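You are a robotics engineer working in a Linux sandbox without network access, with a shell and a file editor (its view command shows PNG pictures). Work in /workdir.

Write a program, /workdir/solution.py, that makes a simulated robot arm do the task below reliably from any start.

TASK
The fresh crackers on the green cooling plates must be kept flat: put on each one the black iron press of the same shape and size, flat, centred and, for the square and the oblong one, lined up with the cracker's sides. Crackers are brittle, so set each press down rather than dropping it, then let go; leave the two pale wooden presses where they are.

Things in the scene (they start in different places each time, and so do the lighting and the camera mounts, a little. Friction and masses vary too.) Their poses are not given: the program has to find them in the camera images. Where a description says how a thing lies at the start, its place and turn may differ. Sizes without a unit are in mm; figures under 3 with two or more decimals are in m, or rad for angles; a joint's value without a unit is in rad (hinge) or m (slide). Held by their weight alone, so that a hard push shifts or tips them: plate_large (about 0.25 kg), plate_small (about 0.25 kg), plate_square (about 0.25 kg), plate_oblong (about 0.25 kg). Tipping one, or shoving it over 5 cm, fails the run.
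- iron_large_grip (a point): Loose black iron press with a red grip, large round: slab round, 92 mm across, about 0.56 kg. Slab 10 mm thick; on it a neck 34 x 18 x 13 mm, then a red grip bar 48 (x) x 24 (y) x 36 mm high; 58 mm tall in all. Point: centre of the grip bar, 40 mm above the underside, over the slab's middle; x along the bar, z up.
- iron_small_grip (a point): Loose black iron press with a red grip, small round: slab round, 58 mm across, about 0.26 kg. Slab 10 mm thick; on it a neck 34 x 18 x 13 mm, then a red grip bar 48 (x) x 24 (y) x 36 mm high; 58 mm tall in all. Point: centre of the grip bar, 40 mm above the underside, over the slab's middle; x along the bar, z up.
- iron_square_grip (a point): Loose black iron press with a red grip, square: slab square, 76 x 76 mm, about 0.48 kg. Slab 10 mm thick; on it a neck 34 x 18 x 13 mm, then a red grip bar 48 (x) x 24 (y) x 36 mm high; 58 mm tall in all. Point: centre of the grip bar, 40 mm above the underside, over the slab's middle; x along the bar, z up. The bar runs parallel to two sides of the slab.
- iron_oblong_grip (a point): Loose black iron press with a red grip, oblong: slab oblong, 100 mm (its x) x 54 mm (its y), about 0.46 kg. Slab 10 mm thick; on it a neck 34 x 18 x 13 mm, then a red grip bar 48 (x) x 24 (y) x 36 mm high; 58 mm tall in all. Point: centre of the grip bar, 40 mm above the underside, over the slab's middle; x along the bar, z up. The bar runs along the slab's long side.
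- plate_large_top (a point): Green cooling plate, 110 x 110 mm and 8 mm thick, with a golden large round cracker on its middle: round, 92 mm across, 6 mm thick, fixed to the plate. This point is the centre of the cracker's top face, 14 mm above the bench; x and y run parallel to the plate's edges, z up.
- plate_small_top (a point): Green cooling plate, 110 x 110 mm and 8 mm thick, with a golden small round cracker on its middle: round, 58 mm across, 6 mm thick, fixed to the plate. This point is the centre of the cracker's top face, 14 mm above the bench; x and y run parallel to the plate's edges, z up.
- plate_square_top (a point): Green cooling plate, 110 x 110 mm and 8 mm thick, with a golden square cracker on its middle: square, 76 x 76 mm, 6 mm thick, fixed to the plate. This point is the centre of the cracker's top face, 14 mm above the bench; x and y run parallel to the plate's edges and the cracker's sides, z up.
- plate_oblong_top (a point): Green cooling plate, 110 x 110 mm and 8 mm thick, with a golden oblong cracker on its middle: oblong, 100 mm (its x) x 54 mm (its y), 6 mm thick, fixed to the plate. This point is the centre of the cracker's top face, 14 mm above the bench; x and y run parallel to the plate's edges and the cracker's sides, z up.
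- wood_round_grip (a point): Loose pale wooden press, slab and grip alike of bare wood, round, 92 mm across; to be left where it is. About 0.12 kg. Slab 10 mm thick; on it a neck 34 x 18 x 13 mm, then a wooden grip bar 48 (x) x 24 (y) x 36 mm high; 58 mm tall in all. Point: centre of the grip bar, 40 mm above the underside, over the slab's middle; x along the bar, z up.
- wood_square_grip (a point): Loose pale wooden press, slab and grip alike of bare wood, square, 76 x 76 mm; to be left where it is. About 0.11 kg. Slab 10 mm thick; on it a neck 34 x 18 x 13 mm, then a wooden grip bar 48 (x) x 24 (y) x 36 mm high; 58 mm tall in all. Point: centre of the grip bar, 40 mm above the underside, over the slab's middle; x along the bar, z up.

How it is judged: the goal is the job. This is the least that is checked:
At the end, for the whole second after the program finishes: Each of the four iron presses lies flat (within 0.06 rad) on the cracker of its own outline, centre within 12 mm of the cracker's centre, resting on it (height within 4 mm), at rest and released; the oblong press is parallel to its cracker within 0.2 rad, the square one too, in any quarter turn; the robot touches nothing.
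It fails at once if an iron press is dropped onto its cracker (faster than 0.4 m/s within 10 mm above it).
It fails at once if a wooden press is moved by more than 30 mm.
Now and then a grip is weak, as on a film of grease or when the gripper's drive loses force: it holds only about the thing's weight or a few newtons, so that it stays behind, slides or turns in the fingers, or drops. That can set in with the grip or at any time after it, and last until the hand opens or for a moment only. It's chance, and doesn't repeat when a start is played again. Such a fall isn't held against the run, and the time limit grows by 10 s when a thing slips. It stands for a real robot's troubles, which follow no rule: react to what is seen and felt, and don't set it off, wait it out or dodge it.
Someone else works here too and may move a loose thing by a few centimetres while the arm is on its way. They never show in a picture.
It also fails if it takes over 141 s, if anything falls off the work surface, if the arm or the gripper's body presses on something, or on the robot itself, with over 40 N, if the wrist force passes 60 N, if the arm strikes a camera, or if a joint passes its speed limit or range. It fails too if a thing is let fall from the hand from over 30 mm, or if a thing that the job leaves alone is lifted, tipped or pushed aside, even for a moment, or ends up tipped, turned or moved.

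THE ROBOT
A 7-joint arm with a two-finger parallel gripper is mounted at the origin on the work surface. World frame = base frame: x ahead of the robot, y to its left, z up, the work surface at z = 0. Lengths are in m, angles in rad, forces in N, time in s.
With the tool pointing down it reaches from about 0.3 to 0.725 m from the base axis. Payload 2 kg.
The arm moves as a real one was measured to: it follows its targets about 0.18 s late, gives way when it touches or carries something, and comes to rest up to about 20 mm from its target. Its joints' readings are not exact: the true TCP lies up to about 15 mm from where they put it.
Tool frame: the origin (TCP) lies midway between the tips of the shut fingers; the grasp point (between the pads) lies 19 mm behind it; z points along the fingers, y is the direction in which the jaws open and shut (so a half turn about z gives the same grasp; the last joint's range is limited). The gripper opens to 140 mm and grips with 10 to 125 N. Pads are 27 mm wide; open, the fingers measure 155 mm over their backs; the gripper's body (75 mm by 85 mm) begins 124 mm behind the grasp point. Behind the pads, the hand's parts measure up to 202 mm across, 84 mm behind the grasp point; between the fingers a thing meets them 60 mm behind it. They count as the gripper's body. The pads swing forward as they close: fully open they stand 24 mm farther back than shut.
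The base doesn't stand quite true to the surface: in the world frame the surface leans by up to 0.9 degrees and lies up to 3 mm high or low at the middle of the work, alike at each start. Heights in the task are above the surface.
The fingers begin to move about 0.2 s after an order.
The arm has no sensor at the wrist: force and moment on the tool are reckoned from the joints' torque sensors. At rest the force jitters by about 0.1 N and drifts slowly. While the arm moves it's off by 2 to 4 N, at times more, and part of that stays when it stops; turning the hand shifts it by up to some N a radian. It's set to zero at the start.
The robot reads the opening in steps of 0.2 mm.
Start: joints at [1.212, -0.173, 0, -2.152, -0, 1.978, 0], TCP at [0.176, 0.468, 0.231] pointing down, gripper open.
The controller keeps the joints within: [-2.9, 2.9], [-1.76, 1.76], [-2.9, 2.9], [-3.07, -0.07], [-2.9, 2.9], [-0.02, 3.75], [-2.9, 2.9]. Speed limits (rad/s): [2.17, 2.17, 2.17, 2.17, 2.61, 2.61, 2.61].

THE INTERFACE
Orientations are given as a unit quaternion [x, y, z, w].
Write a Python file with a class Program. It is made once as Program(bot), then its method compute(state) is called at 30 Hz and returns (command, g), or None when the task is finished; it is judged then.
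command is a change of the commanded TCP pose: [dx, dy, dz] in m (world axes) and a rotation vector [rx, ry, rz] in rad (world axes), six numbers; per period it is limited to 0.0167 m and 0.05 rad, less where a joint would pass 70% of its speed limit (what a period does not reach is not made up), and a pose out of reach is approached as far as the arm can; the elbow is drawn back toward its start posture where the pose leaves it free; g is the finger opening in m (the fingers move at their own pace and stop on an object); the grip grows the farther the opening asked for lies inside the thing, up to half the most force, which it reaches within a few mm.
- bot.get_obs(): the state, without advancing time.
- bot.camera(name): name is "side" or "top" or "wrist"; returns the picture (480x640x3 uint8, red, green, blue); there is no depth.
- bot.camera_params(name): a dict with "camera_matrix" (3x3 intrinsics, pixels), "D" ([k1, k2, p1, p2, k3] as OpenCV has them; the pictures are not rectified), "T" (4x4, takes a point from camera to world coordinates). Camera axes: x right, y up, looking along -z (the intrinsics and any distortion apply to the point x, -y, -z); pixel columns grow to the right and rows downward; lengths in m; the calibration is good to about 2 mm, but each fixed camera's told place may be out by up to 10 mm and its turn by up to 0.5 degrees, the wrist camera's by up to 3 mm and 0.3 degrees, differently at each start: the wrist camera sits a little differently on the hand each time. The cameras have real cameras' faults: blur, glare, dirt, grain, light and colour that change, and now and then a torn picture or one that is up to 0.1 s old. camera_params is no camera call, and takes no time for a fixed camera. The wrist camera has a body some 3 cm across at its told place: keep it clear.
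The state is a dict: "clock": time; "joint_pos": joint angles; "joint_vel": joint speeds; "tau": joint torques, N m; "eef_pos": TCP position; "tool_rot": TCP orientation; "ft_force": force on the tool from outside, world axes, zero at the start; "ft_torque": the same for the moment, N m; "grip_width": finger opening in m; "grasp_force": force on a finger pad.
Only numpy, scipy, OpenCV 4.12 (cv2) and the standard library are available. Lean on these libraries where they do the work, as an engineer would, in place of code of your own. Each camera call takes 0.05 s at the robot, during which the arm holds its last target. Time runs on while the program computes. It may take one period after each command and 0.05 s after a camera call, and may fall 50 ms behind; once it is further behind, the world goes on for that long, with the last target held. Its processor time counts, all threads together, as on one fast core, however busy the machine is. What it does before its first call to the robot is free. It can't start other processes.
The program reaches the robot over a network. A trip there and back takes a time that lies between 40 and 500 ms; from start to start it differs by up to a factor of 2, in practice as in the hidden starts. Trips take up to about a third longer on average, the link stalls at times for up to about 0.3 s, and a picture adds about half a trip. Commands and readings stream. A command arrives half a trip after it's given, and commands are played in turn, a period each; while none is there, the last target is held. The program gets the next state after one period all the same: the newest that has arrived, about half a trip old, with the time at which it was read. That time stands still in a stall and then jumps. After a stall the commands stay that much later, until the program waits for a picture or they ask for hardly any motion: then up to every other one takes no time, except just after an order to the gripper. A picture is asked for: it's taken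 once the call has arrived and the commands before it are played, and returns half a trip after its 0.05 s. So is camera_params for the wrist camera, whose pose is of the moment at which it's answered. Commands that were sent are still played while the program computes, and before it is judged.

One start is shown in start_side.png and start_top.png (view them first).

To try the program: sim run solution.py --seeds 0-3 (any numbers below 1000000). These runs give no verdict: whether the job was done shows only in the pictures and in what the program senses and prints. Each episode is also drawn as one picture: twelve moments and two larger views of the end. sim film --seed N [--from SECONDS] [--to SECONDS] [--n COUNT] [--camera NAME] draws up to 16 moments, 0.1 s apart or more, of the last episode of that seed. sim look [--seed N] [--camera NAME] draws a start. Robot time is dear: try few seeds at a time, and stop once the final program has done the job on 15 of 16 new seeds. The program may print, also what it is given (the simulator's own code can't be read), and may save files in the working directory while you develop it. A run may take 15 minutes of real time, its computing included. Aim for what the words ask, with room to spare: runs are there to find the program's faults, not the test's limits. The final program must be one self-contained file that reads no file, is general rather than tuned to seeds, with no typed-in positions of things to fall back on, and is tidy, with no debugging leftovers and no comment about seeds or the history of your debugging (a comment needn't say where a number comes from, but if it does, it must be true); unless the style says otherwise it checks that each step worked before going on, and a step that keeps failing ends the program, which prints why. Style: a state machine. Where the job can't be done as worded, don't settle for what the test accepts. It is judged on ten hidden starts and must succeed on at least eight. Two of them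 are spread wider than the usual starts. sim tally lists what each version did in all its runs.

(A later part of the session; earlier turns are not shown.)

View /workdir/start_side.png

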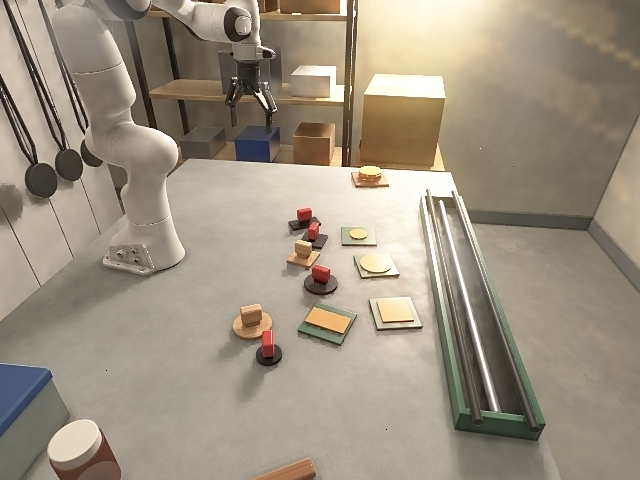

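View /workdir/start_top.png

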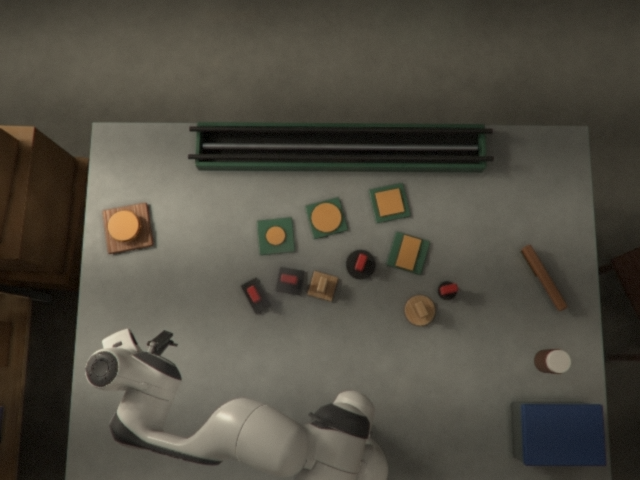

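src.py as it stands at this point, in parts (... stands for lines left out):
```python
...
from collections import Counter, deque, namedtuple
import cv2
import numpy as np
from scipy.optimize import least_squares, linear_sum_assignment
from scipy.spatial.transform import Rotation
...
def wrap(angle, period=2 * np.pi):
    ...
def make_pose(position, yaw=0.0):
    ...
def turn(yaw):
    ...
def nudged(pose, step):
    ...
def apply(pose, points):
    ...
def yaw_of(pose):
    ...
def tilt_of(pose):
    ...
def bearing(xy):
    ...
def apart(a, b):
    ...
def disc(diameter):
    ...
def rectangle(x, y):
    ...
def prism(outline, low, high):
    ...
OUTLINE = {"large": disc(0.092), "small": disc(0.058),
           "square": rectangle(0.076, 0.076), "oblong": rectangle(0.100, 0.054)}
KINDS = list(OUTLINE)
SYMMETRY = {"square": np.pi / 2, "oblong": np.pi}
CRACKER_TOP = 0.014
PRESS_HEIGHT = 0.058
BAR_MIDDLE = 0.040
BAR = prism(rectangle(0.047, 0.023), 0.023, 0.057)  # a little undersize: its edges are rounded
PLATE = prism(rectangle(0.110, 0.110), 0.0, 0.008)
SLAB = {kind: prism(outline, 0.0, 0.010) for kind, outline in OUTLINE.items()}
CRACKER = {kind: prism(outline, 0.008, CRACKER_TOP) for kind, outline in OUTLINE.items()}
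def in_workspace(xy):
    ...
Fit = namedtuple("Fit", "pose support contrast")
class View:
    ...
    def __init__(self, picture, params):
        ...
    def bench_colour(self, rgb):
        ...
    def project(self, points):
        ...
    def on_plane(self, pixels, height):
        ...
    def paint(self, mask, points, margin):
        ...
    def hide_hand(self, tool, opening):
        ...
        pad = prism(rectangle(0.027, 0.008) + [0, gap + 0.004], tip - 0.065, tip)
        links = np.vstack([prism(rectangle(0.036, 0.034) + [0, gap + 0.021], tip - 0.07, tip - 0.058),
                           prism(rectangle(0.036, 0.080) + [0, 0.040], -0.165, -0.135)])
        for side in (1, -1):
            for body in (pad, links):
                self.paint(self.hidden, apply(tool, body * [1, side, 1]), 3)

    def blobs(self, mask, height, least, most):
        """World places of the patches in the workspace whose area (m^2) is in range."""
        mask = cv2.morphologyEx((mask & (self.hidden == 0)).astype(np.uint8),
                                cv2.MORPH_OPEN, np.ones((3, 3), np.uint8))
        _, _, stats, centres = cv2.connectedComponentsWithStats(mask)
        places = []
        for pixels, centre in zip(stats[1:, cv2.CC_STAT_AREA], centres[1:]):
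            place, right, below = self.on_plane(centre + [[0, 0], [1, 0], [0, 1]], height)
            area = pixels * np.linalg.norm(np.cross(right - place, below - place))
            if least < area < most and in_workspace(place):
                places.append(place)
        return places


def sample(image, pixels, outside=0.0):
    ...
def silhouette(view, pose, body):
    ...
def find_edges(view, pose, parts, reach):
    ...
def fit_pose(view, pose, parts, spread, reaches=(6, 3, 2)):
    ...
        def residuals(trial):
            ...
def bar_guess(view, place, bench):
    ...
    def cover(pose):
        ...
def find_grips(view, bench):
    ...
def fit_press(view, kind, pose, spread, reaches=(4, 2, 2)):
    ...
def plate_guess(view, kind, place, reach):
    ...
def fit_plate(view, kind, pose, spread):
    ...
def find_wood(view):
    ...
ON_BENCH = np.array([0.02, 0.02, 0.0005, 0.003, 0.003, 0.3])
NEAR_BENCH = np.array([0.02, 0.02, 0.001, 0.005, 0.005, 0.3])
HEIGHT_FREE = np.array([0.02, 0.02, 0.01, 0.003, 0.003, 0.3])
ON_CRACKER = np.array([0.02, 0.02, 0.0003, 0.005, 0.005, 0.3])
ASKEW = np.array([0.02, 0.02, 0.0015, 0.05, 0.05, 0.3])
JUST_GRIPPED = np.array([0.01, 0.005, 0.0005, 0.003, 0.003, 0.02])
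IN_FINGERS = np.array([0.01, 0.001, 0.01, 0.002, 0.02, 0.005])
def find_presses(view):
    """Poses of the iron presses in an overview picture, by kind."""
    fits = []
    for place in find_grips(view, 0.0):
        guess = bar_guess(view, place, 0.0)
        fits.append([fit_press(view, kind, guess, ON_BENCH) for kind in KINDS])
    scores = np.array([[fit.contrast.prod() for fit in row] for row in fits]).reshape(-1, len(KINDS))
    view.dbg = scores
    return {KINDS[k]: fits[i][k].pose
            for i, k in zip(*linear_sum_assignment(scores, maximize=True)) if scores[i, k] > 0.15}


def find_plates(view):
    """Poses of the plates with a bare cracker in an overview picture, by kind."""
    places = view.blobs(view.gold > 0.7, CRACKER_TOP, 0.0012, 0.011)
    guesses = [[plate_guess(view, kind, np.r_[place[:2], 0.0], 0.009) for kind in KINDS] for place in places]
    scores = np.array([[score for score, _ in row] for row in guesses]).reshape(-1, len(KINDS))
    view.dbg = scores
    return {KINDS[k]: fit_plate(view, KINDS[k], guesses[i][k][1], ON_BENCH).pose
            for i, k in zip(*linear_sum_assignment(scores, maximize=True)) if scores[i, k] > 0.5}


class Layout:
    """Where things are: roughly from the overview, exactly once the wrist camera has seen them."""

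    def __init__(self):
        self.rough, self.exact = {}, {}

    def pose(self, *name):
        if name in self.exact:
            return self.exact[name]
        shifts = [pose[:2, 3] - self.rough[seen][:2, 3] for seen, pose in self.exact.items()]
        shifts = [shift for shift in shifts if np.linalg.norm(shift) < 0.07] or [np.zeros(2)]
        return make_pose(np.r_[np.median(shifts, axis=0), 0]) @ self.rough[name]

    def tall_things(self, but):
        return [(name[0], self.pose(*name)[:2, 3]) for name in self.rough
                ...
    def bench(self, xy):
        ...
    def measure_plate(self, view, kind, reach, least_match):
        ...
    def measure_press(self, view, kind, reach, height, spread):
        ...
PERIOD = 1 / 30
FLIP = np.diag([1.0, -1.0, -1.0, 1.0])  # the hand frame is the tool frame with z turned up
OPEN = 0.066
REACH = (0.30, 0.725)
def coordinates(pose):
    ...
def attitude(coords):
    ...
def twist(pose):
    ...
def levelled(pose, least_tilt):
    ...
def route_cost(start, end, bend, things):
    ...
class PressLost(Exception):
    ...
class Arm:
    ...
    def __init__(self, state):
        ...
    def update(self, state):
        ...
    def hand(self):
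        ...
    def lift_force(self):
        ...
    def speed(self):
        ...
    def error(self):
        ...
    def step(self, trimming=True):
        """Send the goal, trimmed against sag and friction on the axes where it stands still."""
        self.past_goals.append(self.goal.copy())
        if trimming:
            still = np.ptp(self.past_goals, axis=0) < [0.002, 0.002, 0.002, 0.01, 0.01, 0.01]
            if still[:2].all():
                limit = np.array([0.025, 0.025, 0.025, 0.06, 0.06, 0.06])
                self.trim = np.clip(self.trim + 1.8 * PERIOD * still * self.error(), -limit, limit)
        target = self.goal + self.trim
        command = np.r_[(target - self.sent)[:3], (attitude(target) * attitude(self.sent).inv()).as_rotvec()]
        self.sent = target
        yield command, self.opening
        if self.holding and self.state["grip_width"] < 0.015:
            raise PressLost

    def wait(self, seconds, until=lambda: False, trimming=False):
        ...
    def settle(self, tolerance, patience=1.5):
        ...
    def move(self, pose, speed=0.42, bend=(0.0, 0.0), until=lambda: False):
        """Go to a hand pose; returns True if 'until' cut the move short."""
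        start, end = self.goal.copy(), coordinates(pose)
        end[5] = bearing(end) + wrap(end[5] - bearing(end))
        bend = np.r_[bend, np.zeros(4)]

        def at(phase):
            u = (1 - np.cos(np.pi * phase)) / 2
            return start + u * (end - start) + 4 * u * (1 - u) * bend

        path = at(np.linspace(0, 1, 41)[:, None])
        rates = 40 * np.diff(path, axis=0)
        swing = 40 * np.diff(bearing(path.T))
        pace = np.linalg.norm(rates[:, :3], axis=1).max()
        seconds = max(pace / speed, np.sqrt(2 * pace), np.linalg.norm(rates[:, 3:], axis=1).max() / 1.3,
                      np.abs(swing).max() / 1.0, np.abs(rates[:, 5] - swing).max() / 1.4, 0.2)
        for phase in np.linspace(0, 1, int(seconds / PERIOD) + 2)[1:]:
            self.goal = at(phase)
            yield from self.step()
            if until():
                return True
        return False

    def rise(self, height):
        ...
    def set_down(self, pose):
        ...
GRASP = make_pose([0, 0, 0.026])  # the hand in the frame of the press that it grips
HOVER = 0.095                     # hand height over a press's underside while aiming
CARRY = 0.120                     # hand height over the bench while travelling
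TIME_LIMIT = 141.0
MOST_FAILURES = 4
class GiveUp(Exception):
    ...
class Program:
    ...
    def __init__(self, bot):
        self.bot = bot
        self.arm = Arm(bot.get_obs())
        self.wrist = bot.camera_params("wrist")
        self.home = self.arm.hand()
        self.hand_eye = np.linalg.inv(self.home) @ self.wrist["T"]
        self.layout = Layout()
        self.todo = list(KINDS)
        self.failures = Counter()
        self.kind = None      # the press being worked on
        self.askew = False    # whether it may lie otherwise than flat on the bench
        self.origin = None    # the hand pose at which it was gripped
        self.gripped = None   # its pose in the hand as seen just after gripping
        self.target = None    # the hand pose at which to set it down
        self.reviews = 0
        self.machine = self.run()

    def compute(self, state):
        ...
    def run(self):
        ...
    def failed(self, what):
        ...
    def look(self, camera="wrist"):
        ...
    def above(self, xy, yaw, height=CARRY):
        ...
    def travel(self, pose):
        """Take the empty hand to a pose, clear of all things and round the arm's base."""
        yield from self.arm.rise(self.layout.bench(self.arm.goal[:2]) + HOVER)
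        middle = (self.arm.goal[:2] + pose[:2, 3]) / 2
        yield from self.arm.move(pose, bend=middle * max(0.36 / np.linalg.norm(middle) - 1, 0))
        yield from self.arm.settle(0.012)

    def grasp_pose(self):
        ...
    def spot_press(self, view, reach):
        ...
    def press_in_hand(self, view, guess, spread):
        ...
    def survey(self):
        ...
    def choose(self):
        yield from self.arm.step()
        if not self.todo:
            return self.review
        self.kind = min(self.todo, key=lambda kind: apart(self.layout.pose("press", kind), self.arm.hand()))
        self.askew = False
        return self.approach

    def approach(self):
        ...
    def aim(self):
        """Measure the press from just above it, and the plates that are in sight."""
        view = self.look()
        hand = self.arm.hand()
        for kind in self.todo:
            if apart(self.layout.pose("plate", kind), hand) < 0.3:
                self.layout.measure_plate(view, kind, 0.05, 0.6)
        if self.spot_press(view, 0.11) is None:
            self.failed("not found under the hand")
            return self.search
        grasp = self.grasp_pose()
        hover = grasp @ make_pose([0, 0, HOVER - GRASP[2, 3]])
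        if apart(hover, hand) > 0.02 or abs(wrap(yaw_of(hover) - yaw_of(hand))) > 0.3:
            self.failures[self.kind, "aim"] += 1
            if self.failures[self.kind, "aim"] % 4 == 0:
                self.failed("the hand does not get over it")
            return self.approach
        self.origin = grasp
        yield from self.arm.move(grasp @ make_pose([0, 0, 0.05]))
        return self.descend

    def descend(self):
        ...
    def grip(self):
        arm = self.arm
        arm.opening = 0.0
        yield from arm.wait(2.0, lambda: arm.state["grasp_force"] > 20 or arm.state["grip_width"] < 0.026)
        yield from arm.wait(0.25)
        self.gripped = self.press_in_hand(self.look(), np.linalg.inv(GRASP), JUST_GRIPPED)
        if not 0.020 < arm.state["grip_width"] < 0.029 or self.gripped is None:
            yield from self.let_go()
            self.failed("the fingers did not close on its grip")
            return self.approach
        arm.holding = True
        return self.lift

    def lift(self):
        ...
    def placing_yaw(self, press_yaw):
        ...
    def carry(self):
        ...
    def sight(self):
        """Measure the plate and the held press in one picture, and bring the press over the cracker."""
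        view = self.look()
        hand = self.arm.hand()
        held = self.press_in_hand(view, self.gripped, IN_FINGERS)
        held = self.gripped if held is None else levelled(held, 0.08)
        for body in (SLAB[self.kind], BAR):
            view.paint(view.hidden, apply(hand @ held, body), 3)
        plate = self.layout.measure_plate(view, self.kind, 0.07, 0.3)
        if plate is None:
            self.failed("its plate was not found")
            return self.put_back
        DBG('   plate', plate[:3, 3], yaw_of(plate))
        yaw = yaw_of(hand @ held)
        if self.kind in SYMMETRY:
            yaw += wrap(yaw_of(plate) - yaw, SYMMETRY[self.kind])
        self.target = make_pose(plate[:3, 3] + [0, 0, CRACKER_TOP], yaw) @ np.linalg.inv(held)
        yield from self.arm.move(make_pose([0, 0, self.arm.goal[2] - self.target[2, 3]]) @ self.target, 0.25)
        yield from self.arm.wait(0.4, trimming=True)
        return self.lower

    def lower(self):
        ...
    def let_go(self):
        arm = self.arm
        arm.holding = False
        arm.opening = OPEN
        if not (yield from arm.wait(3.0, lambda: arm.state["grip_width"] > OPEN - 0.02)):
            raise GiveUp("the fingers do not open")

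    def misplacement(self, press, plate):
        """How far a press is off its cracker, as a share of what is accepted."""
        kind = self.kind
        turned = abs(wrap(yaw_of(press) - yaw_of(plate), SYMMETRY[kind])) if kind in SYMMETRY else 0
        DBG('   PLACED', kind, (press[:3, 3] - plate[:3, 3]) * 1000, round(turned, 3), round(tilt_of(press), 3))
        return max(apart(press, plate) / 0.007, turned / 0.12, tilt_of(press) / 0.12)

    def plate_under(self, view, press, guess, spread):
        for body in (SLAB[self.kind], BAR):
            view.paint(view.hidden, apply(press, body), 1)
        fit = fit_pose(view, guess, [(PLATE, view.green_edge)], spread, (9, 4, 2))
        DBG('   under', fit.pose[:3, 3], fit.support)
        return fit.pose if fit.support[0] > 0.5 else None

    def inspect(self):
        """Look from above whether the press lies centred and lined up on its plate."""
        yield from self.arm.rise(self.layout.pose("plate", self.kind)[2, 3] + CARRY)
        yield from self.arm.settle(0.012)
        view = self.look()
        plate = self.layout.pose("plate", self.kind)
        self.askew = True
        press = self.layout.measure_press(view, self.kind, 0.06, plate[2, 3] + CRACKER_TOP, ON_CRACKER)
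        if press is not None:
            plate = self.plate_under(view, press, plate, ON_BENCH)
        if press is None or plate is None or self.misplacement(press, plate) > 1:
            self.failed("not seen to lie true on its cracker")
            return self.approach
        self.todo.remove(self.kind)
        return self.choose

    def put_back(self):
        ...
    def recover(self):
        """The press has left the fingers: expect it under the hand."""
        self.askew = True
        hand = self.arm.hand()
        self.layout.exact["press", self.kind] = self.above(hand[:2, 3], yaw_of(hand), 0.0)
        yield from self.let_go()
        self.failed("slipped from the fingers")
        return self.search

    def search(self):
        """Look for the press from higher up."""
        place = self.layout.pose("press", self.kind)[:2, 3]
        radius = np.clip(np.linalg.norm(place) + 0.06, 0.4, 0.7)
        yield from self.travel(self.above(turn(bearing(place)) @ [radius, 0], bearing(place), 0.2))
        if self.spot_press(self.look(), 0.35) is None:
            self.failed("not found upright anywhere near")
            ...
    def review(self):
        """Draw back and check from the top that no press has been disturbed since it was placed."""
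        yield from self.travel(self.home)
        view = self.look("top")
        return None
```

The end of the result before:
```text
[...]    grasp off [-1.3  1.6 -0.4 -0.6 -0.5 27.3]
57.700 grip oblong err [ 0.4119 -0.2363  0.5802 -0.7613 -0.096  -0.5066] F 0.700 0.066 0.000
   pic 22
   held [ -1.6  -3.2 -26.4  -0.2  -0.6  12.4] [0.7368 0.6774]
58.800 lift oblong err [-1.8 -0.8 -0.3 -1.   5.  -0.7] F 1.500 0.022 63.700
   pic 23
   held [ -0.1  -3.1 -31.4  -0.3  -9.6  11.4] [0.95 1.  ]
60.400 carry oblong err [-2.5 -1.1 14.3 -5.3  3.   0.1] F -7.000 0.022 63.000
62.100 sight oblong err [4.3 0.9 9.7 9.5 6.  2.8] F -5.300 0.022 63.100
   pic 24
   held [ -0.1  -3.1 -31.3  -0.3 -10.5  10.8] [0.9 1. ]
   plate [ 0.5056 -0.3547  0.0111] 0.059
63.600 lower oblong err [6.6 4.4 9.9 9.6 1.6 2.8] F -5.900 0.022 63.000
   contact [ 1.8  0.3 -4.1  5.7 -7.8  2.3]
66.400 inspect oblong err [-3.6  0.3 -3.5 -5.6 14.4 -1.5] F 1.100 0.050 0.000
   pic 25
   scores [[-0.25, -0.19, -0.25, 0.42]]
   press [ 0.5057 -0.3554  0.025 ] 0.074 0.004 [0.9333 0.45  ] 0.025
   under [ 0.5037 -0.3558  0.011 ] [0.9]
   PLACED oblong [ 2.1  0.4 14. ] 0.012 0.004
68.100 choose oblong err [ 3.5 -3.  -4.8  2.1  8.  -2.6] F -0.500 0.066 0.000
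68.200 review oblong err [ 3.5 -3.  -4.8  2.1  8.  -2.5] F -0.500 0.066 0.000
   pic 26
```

```bash
cd /workdir; cat > show.py <<'E'
import sys,pickle,cv2,numpy as np
from src import View,apply
log,pics=pickle.load(open('d/%s.pkl'%sys.argv[1],'rb'))
out=[];full=len(sys.argv)>3
for i in eval(sys.argv[2]):
    cam,im,par,st,fits,kind=pics[i]; v=View(im,par)
    S,x0,y0=(1,0,0) if full else (2.5,200,160)
    o=np.ascontiguousarray(im[...,::-1]) if full else cv2.resize(im[y0:y0+180,x0:x0+240,::-1],None,fx=S,fy=S,interpolation=cv2.INTER_CUBIC)
    import src
    for p,B,sup in fits:
        if not full and len(B)==2 and B[0].shape==src.BAR.shape and np.allclose(B[0],src.BAR,atol=.003) and not np.array_equal(B[1],src.SLAB[kind]): continue
        for b in B:
            h=cv2.convexHull((((v.project(apply(p,b))-[x0,y0]+.5)*S-.5)*16).astype(np.int32)); t=o.copy(); cv2.polylines(t,[h],True,(255,255,0),1,cv2.LINE_AA,4); o=cv2.addWeighted(o,.5,t,.5,0)
    cv2.putText(o,'%d t=%.1f %s'%(i,st['clock'],kind),(5,20),0,.6,(255,255,255)); out.append(o)
while len(out)%3: out.append(out[0]*0)
cv2.imwrite('m.png',np.vstack([np.hstack(out[i:i+3]) for i in range(0,len(out),3)]))
E
cat > tr.py <<'E'
import sys,pickle,numpy as np
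np.set_printoptions(precision=1,suppress=True,linewidth=200)
log,pics=pickle.load(open('d/%s.pkl'%sys.argv[1],'rb'))
for st,g,t,o in log[::int(sys.argv[4]) if len(sys.argv)>4 else 3]:
    if float(sys.argv[2])<st['clock']<float(sys.argv[3]): print('%.2f'%st['clock'],g[:3]*1000,(st['eef_pos']-g[:3])*1000,t[:3]*1000,'F',st['ft_force'],'%.1f %.1f'%(st['grip_width']*1000,st['grasp_force']),o)
E
python3 show.py r172509 '[2,3,4,5,6,7,12,13,19,22,24,25]'; python3 tr.py r172509 29.8 35
```

View /workdir/m.png

View /workdir/pics/film_2_1.png

```text
29.83 [695.8  -0.6 125.6] [-29.8  22.3   5.1] [-0.9 -9.3 17.5] F [-1.1  0.8 -5.5] 21.8 61.4 0.0
29.93 [695.8  -0.6 125.6] [-18.8   1.9   5. ] [-0.9 -9.3 17.5] F [-1.7 -0.8 -4.8] 21.8 61.4 0.0
30.02 [695.8  -0.6 125.6] [-12.3  -9.3   3.6] [-0.9 -9.3 17.5] F [-1.7 -2.8 -5.2] 21.8 61.4 0.0
30.13 [695.8  -0.6 125.6] [ -7.9 -13.6   0.9] [ 0.1 -7.7 17.4] F [-2.2  0.1 -5.6] 21.8 61.4 0.0
30.23 [695.8  -0.6 123.1] [ -7.  -11.9   2.3] [ 1.4 -5.4 17.3] F [-0.9  1.8 -6.9] 21.8 61.3 0.0
30.33 [695.8  -0.6 116.1] [-7.  -9.9  9.6] [ 2.6 -3.5 17.3] F [-2.6  0.7 -6.4] 21.8 61.3 0.0
30.43 [695.8  -0.6 105.8] [-7.1 -8.3 20.8] [ 3.9 -2.  17.3] F [ 0.   1.1 -6.3] 21.8 61.4 0.0
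30.53 [695.8  -0.6  94.1] [-6.6 -6.9 32.5] [ 5.1 -0.6 17.3] F [-1.   1.3 -5.3] 21.8 61.4 0.0
30.63 [695.8  -0.6  83.1] [-6.2 -5.6 40. ] [ 6.2  0.4 17.3] F [-1.9 -0.2 -5.2] 21.8 61.4 0.0
30.73 [695.8  -0.6  74.8] [-7.4 -4.6 41.4] [ 7.5  1.3 17.3] F [ 0.3  1.1 -4.4] 21.8 61.4 0.0
30.83 [695.8  -0.6  70.7] [-9.  -3.6 33.6] [ 9.   2.  17.3] F [-0.3 -0.2 -3.3] 21.8 61.4 0.0
30.93 [695.8  -0.6  69.3] [-8.7 -2.7 23.6] [10.6  2.6 17.3] F [-0.8 -0.  -5.5] 21.8 61.3 0.0
31.02 [695.8  -0.6  67.5] [-7.5 -1.8 13.7] [12.1  3.  17.3] F [-1.7 -0.8 -7.1] 21.8 61.4 0.0
31.12 [695.8  -0.6  65.7] [-6.2 -1.2  7.7] [13.3  3.2 17.3] F [-1.7  0.5 -5.6] 21.8 61.4 0.0
31.23 [695.8  -0.6  63.9] [-4.1 -0.4  5. ] [14.1  3.3 17.3] F [-1.7 -0.4 -5.5] 21.8 61.4 0.0
31.33 [695.8  -0.6  62.1] [-2.2  0.2  6.3] [14.6  3.3 17.3] F [-2.4 -1.5 -6.2] 21.8 61.4 0.0
31.43 [695.8  -0.6  60.3] [-0.5  0.8  8.4] [14.8  3.2 17.3] F [-2.3 -0.9 -4.8] 21.8 61.3 0.0
31.53 [695.8  -0.6  58.5] [ 1.1  1.3 10.2] [14.7  3.  17.3] F [-2.8 -1.6 -5.8] 21.8 61.3 0.0
31.62 [695.8  -0.6  56.7] [ 2.4  1.6 11.2] [14.4  2.8 17.3] F [-3.5 -0.3 -4.7] 21.8 61.3 0.0
31.73 [695.8  -0.6  54.9] [ 3.7  1.9 11.2] [13.8  2.4 17.3] F [-3.1 -0.1 -5.5] 21.8 61.3 0.0
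31.82 [695.8  -0.6  53.1] [ 4.4  2.  11.1] [13.1  2.1 17.3] F [-3.2  0.3 -5. ] 21.8 61.3 0.0
31.93 [695.8  -0.6  51.3] [ 5.   1.9 10.9] [12.2  1.7 17.3] F [-1.9  0.8 -6.3] 21.8 61.3 0.0
32.02 [695.8  -0.6  49.5] [ 5.4  1.6 11.1] [11.2  1.4 17.3] F [-1.   1.2 -4.9] 21.8 61.3 0.0
32.12 [695.8  -0.6  47.7] [ 5.7  1.2 11.2] [10.2  1.1 17.3] F [-1.8  0.2 -5.8] 21.8 61.3 0.0
32.23 [695.8  -0.6  45.9] [ 5.7  0.8 11.3] [ 9.2  1.  17.3] F [-1.5 -0.3 -4.8] 21.8 61.3 0.0
32.33 [695.8  -0.6  44.1] [ 5.3  0.5 11.4] [ 8.2  0.9 17.3] F [-1.3  0.4 -4.6] 21.8 61.3 0.0
32.42 [695.8  -0.6  42.3] [ 4.5  0.3 11.6] [ 7.3  0.8 17.3] F [-1.5  1.4 -3.7] 21.8 61.3 0.0
32.52 [695.8  -0.6  40.5] [ 3.7  0.1 11.7] [ 6.6  0.8 17.3] F [-2.3  0.6 -4. ] 21.8 61.3 0.0
32.63 [695.8  -0.6  38.7] [ 3.3  0.2 12.2] [ 6.   0.7 17.3] F [-2.  -0.3 -3.2] 21.8 61.4 0.0
32.73 [695.8  -0.6  36.9] [ 3.4  0.2 13.9] [ 5.4  0.7 17.3] F [-3.   0.  -0.1] 21.8 61.6 0.0
32.83 [695.8  -0.6  35.7] [ 3.4  0.2 15. ] [ 5.   0.7 17.3] F [-3.5  0.1  0.9] 21.8 61.6 0.0
32.93 [695.8  -0.6  35.7] [ 3.3  0.2 15. ] [ 5.   0.7 17.3] F [-3.9  0.2  2.5] 21.8 61.7 0.0
33.03 [695.8  -0.6  35.7] [ 3.3  0.2 14.9] [ 5.   0.7 17.3] F [-4.1  0.1  3.4] 21.8 61.8 0.0
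33.13 [695.8  -0.6  35.7] [ 3.3  0.2 14.9] [ 5.   0.7 17.3] F [-4.2  0.1  3.3] 21.8 61.8 0.0
33.23 [695.8  -0.6  35.7] [ 3.3  0.2 14.9] [ 5.   0.7 17.3] F [-4.4  0.4  3.5] 21.8 61.8 0.066
33.33 [695.8  -0.6  35.7] [ 3.3  0.2 14.9] [ 5.   0.7 17.3] F [-4.2  0.4  3.7] 21.8 61.8 0.066
33.42 [695.8  -0.6  35.7] [ 3.3  0.2 14.9] [ 5.   0.7 17.3] F [-4.3  0.3  3.6] 21.8 61.8 0.066
33.52 [695.8  -0.6  35.7] [ 3.7  0.1 14.6] [ 5.   0.7 17.3] F [-3.6  0.   1.7] 31.8 0.0 0.066
33.63 [695.8  -0.6  37.5] [ 4.6  0.  12.2] [ 4.5  0.7 15.7] F [-3.  -0.7  1.2] 58.8 0.0 0.066
33.73 [695.8  -0.6  46.5] [4.8 0.  3. ] [ 3.6  0.7 15.7] F [-2.6 -0.5  0.7] 65.9 0.0 0.066
33.83 [695.8  -0.6  61.8] [  4.9   0.  -12.3] [ 2.7  0.7 15.7] F [-2.6 -0.2  0.5] 65.9 0.0 0.066
33.92 [695.8  -0.6  80.8] [  4.9   0.  -31.3] [ 1.9  0.7 15.7] F [-2.8 -0.3  0.3] 65.9 0.0 0.066
34.03 [695.8  -0.6 100.3] [  5.7   0.  -48.7] [ 0.9  0.7 15.7] F [-1.4 -0.7 -2.3] 65.9 0.0 0.066
34.13 [695.8  -0.6 117.2] [  7.2   0.  -57.7] [-0.3  0.7 15.7] F [-1.5 -0.1 -3.3] 65.9 0.0 0.066
34.23 [695.8  -0.6 128.5] [  6.1   0.  -55.8] [-1.5  0.7 15.7] F [-0.5 -0.1 -1.9] 65.9 0.0 0.066
34.33 [695.8  -0.6 132.6] [  4.1   0.  -37.6] [-2.3  0.7 15.7] F [-2.  -1.  -0.2] 65.9 0.0 0.066
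34.42 [695.8  -0.6 132.6] [  2.5   0.  -17.5] [-2.9  0.7 15.7] F [-0.8 -1.4  0. ] 65.9 0.0 0.066
34.53 [695.8  -0.6 132.6] [0.5 0.  2.1] [-3.1  0.7 15.7] F [-1.8  0.8  0.6] 65.9 0.0 0.066
34.63 [695.8  -0.6 132.6] [-0.9  0.  12.2] [-3.   0.7 15.7] F [-0.5  0.7  1.4] 65.9 0.0 0.066
34.73 [695.8  -0.6 132.6] [-1.9  0.  14.3] [-2.7  0.7 13.2] F [-1.5 -0.2 -1.9] 65.9 0.0 0.066
34.83 [695.8  -0.6 132.6] [-3.5  0.  13.6] [-2.2  0.7 10.7] F [ 0.4 -0.1 -1.1] 65.9 0.0 0.066
34.91 [695.8  -0.6 132.6] [-4.4  0.  13. ] [-1.4  0.7  8.3] F [ 0.3  0.1 -0.4] 65.9 0.0 0.066
```

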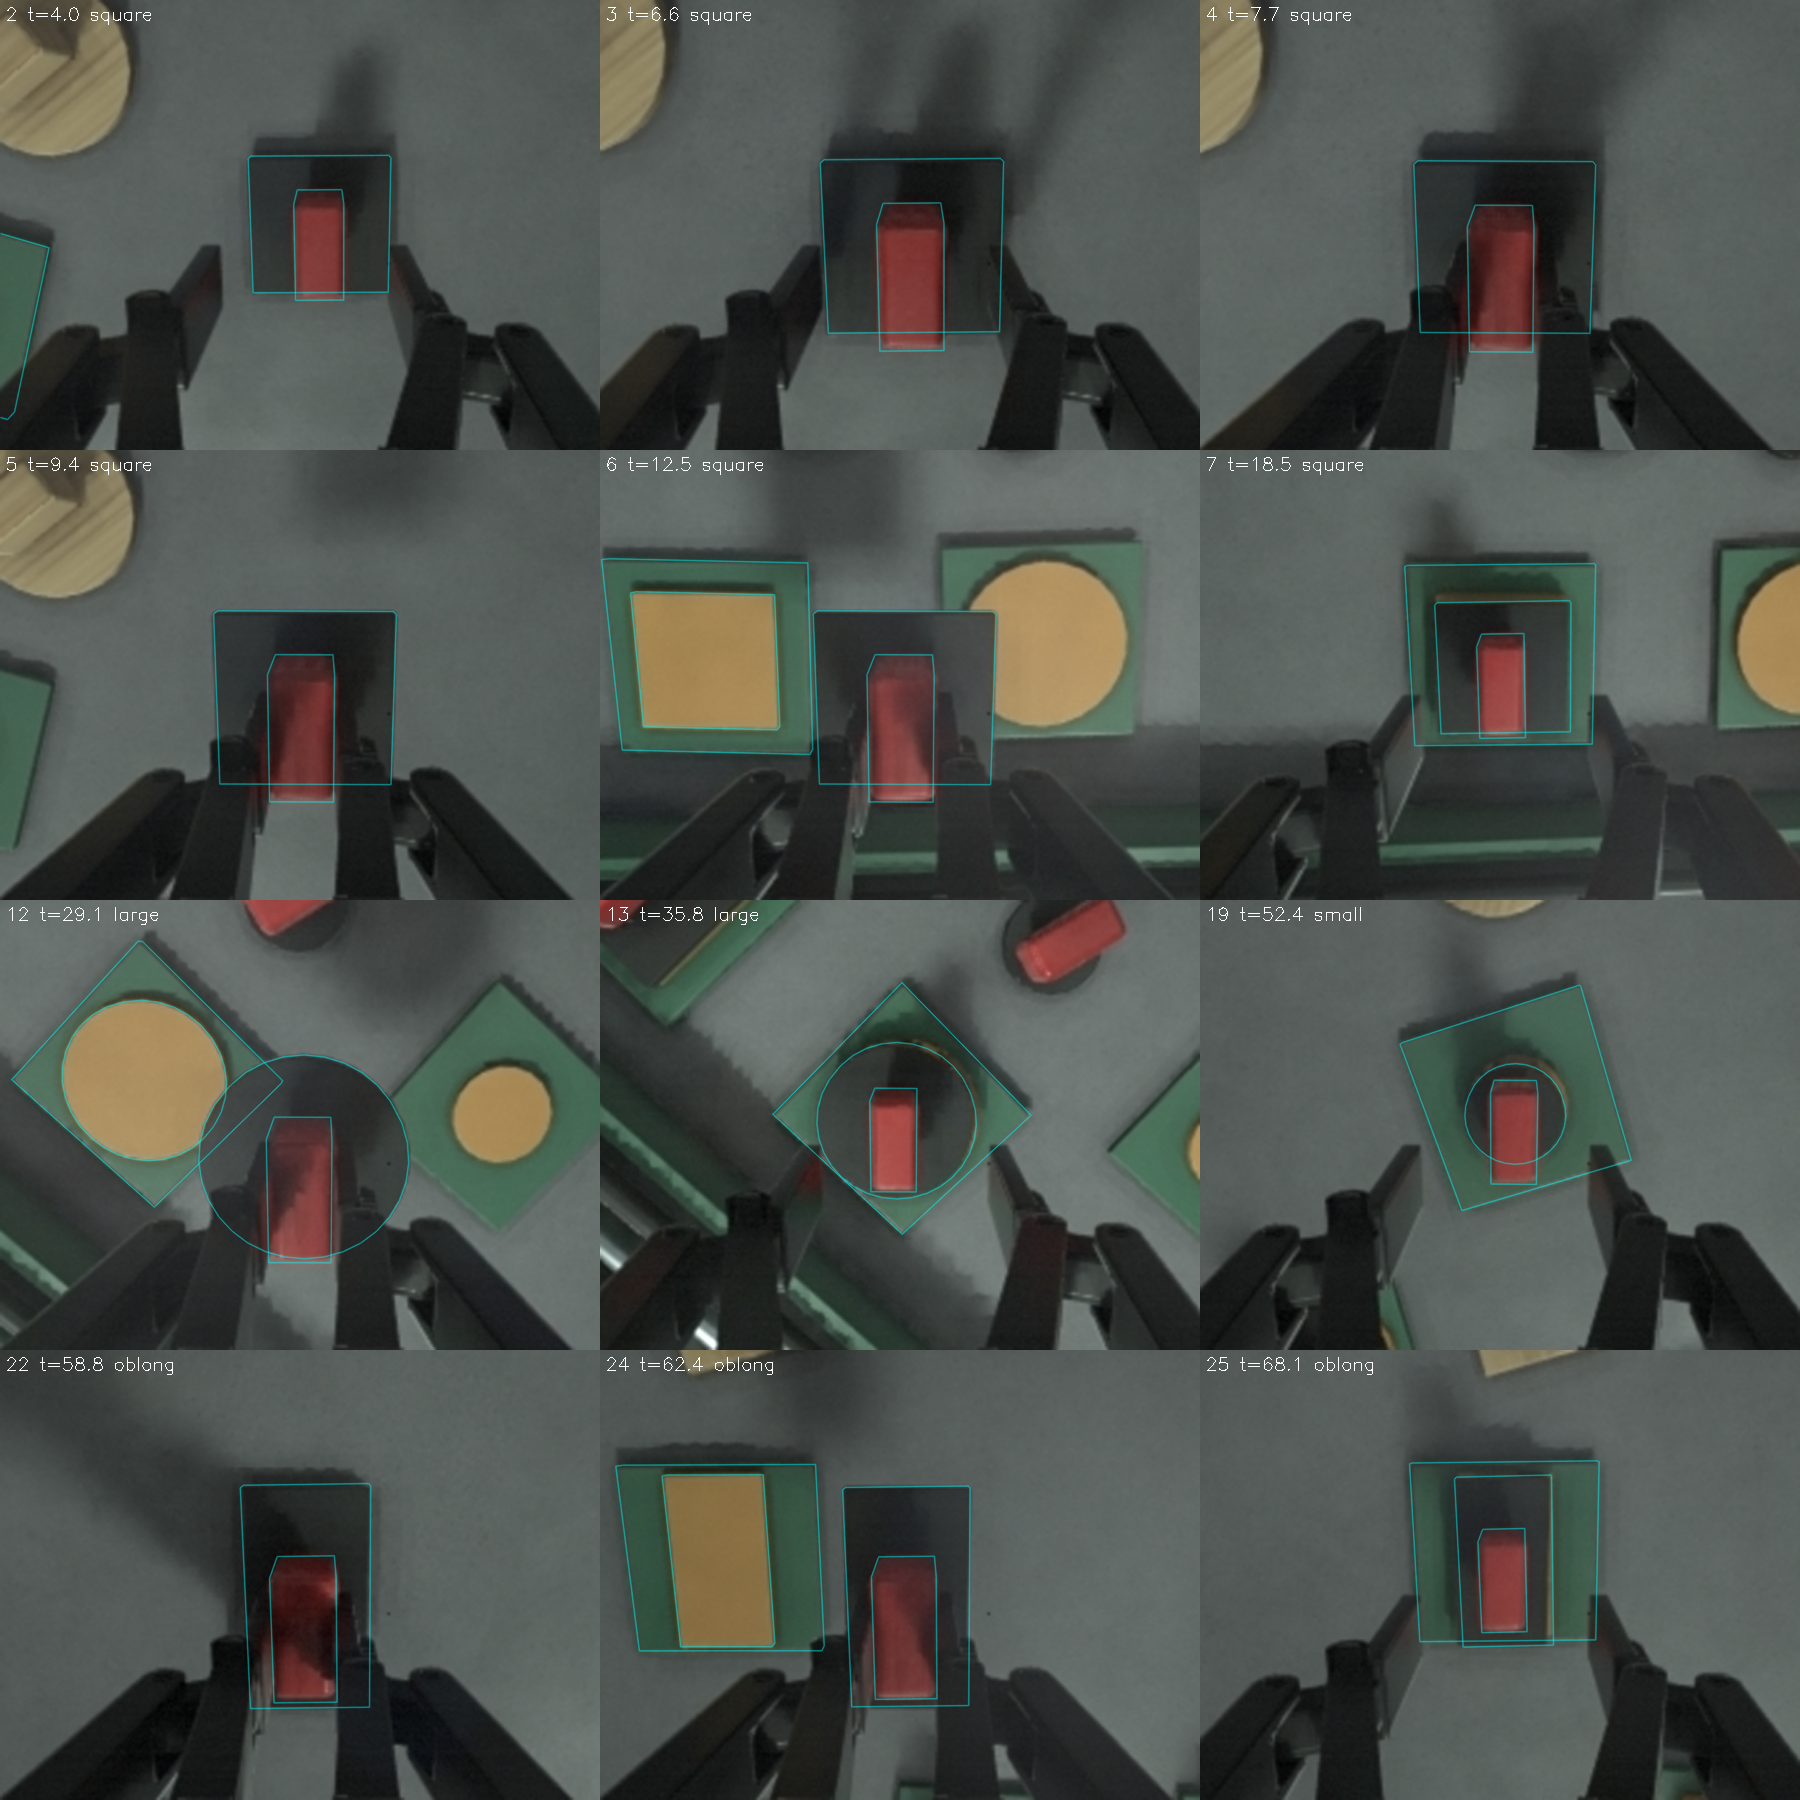

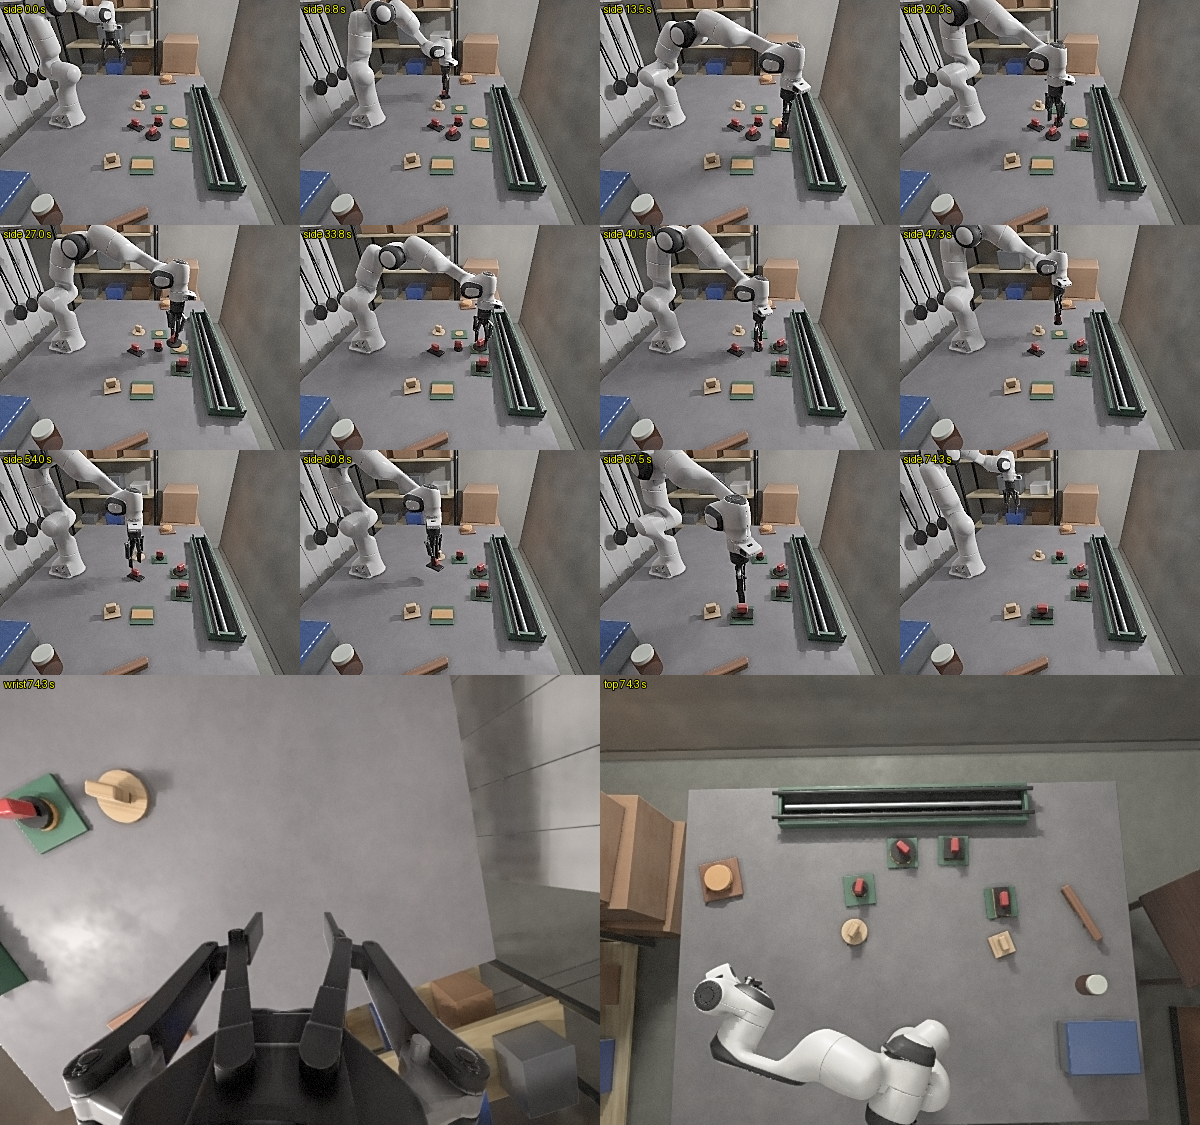

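```bash
cd /workdir; python3 - <<'E'
s=open('src.py').read()
def rep(a,b):
    global s
    assert a in s,a
    s=s.replace(a,b)
rep("    view.dbg = scores\n","")
rep("scores[i, k] > 0.5}","scores[i, k] > 0.57}")
rep("1.8 * PERIOD","1.0 * PERIOD"); rep("maxlen=13","maxlen=15")
rep('''    def pose(self, *name):
        if name in self.exact:
            return self.exact[name]
''','''    def shift(self):
        """By how much the wrist camera and the overview disagree."""
''')
rep('''        return make_pose(np.r_[np.median(shifts, axis=0), 0]) @ self.rough[name]
''','''        return np.r_[np.median(shifts, axis=0), 0]

    def pose(self, *name):
        return self.exact[name] if name in self.exact else make_pose(self.shift()) @ self.rough[name]
''')
rep("max(0.36 / np.linalg","max(0.40 / np.linalg")
rep("np.abs(swing).max() / 1.0","np.abs(swing).max() / 1.2")
rep('''        if not 0.020 < arm.state["grip_width"] < 0.029 or self.gripped is None:
            yield from self.let_go()
            self.failed("the fingers did not close on its grip")''','''        firm = 0.019 < arm.state["grip_width"] < 0.028 and arm.state["grasp_force"] > 20
        if not firm or self.gripped is None:
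            yield from self.let_go()
            self.failed("the fingers did not close firmly on its grip")''')
rep('''            return self.search
        return self.approach

    def review''','''            return self.search
        on_cracker = apart(self.layout.pose("press", self.kind), self.layout.pose("plate", self.kind)) < 0.007
        return self.revisit if on_cracker else self.approach

    def revisit(self):
        grasp = self.grasp_pose()
        yield from self.travel(self.above(grasp[:2, 3], yaw_of(grasp)))
        return self.inspect

    def review''')
a=s.index("        yield from self.travel(self.home)")
s=s[:a]+'''        if self.reviewed or self.arm.state["clock"] > TIME_LIMIT - 20:
            return None
        self.reviewed = True
        yield from self.travel(self.home)
        view = self.look("top")
        grips = find_grips(view, CRACKER_TOP)
        for kind in KINDS:
            plate = make_pose(-self.layout.shift()) @ self.layout.pose("plate", kind)
            plate[2, 3] = 0
            fits = [fit_press(view, kind, bar_guess(view, place, CRACKER_TOP), ON_CRACKER)
                    for place in grips if apart(make_pose(place), plate) < 0.03]
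            if not any(lies_true(view, kind, fit.pose, plate) for fit in fits):
                self.todo.append(kind)
        return self.choose
'''
rep("self.reviews = 0","self.reviewed = False")
rep('''        self.askew = False
        return self.approach''','''        self.askew = False
        return self.revisit if self.reviewed else self.approach''')
a=s.index("    def misplacement"); b=s.index("    def inspect")
s=s[:a]+s[b:]
rep('''        if press is not None:
            plate = self.plate_under(view, press, plate, ON_BENCH)
        if press is None or plate is None or self.misplacement(press, plate) > 1:''','''        if press is None or not lies_true(view, self.kind, press, plate):''')
rep('''class Layout:''','''def lies_true(view, kind, press, plate):
    """Whether a press is centred and lined up within the green rim that shows around it."""
    view.hide_press(kind, press, 1)
    fit = fit_pose(view, plate, [(PLATE, view.green_edge)], ON_BENCH, (7, 3, 2))
    turned = abs(wrap(yaw_of(press) - yaw_of(fit.pose), SYMMETRY[kind])) if kind in SYMMETRY else 0
    DBG('   PLACED', kind, (press[:3, 3] - fit.pose[:3, 3]) * 1000, round(turned, 3), round(tilt_of(press), 3), fit.support)
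    return fit.support[0] > 0.5 and apart(press, fit.pose) < 0.007 and turned < 0.12


class Layout:''')
rep('''    def blobs(''','''    def hide_press(self, kind, pose, margin):
        for body in (SLAB[kind], BAR):
            self.paint(self.hidden, apply(pose, body), margin)

    def blobs(''')
rep('''        for body in (SLAB[self.kind], BAR):
            view.paint(view.hidden, apply(hand @ held, body), 3)
''','''        view.hide_press(self.kind, hand @ held, 3)
''')
open('src.py','w').write(s)
E
cat src.py tail.py > dev.py; time sim run dev.py --seeds 9-12
```

```text
seed 9: ran (28.87 s, 1.16 s of it while the program computed)
  peaks (forces smoothed over 0.04 s; joint_speed as a share of its limit): {'wrist_N': 8.0, 'joint_speed': 0.26}; upsets: ['iron_large was moved 22 mm at 1.5 s']
  printed:
    6.2 large press: not between the fingers
    9.8 large press: not between the fingers
    14.9 large press: the fingers did not close firmly on its grip
    18.5 large press: not between the fingers
    23.7 large press: the fingers did not close firmly on its grip
    27.4 large press: not between the fingers
    Stopped: large press: not between the fingers, 4 times. Not placed: large, small, square, oblong.
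    d/r173180
seed 10: ran (73.23 s, 1.27 s of it while the program computed)
  peaks (forces smoothed over 0.04 s; joint_speed as a share of its limit): {'wrist_N': 9.13, 'joint_speed': 0.63}
  printed:
    38.6 square press: slid in the fingers
    41.6 square press: had to be put back
    48.4 square press: slid in the fingers
    51.7 square press: had to be put back
    58.4 square press: slid in the fingers
    61.8 square press: had to be put back
    68.5 square press: slid in the fingers
    71.8 square press: had to be put back
    Stopped: square press: had to be put back, 4 times. Not placed: square, oblong.
    d/r173649
       PLACED small [ 1.2  2.3 14.1] 0 0.008 [1.]
       PLACED large [ 0.8  1.2 14.1] 0 0.007 [0.9643]
seed 11: ran (105.67 s, 2.09 s of it while the program computed)
  peaks (forces smoothed over 0.04 s; joint_speed as a share of its limit): {'wrist_N': 10.83, 'joint_speed': 0.61}
  printed:
    0.1 not all presses and plates were found
    20.3 oblong press: not seen to lie true on its cracker
    76.7 small press: slid in the fingers
    80.1 small press: had to be put back
    All four presses lie on their crackers.
    d/r173960
       PLACED oblong [ 7.8  2.6 14. ] 0.004 0.006 [0.85]
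       PLACED oblong [-1.5  0.5 13.9] 0.022 0.005 [1.]
       PLACED square [-3.  2. 14.] 0.015 0.001 [0.96]
       PLACED large [ 3.5  2.3 13.8] 0 0.006 [0.9796]
       PLACED small [ 2.2 -4.7 14. ] 0 0.002 [0.9796]
       PLACED large [-22.2   7.1  14. ] 0 0.001 [0.]
       PLACED small [ 4.4 -3.7 14. ] 0 0.002 [1.]
       PLACED square [ 0.6  1.3 14. ] 0.048 0.001 [0.9667]
       PLACED oblong [-42.4   7.9  14. ] 0.002 0.001 [0.4706]
       PLACED oblong [-1.2  0.5 14. ] 0.023 0.006 [0.9444]
       PLACED large [ 3.4  2.1 13.8] 0 0.006 [1.]
seed 12: ran (84.3 s, 1.45 s of it while the program computed)
  peaks (forces smoothed over 0.04 s; joint_speed as a share of its limit): {'wrist_N': 10.45, 'joint_speed': 0.56}
  printed:
    41.9 small press: slid in the fingers
    45.3 small press: had to be put back
    All four presses lie on their crackers.
    d/r173762
       PLACED oblong [-1.6  1.5 14. ] 0.022 0.005 [0.925]
       PLACED square [ 4.3 -0.7 13.8] 0.023 0.005 [0.9792]
       PLACED small [-0.2  0.6 14.1] 0 0.006 [0.9818]
       PLACED large [ 2.9 -2.1 13.8] 0 0.008 [0.9811]
       PLACED large [ 3.2 -2.4 14. ] 0 0.000 [0.9623]
       PLACED small [ 0.2 -3.5 14. ] 0 0.002 [1.]
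       PLACED square [ 3.7 -1.7 14. ] 0.031 0.001 [1.]
       PLACED oblong [-1.  -1.4 14. ] 0.009 0.003 [0.8627]
seed 9 drawn, picture: /workdir/pics/film_6_9.png
seed 10 drawn, picture: /workdir/pics/film_6_10.png
seed 11 drawn, picture: /workdir/pics/film_6_11.png
seed 12 drawn, picture: /workdir/pics/film_6_12.png
4 run

real	1m53.476s
user	0m0.029s
sys	0m0.010s
```

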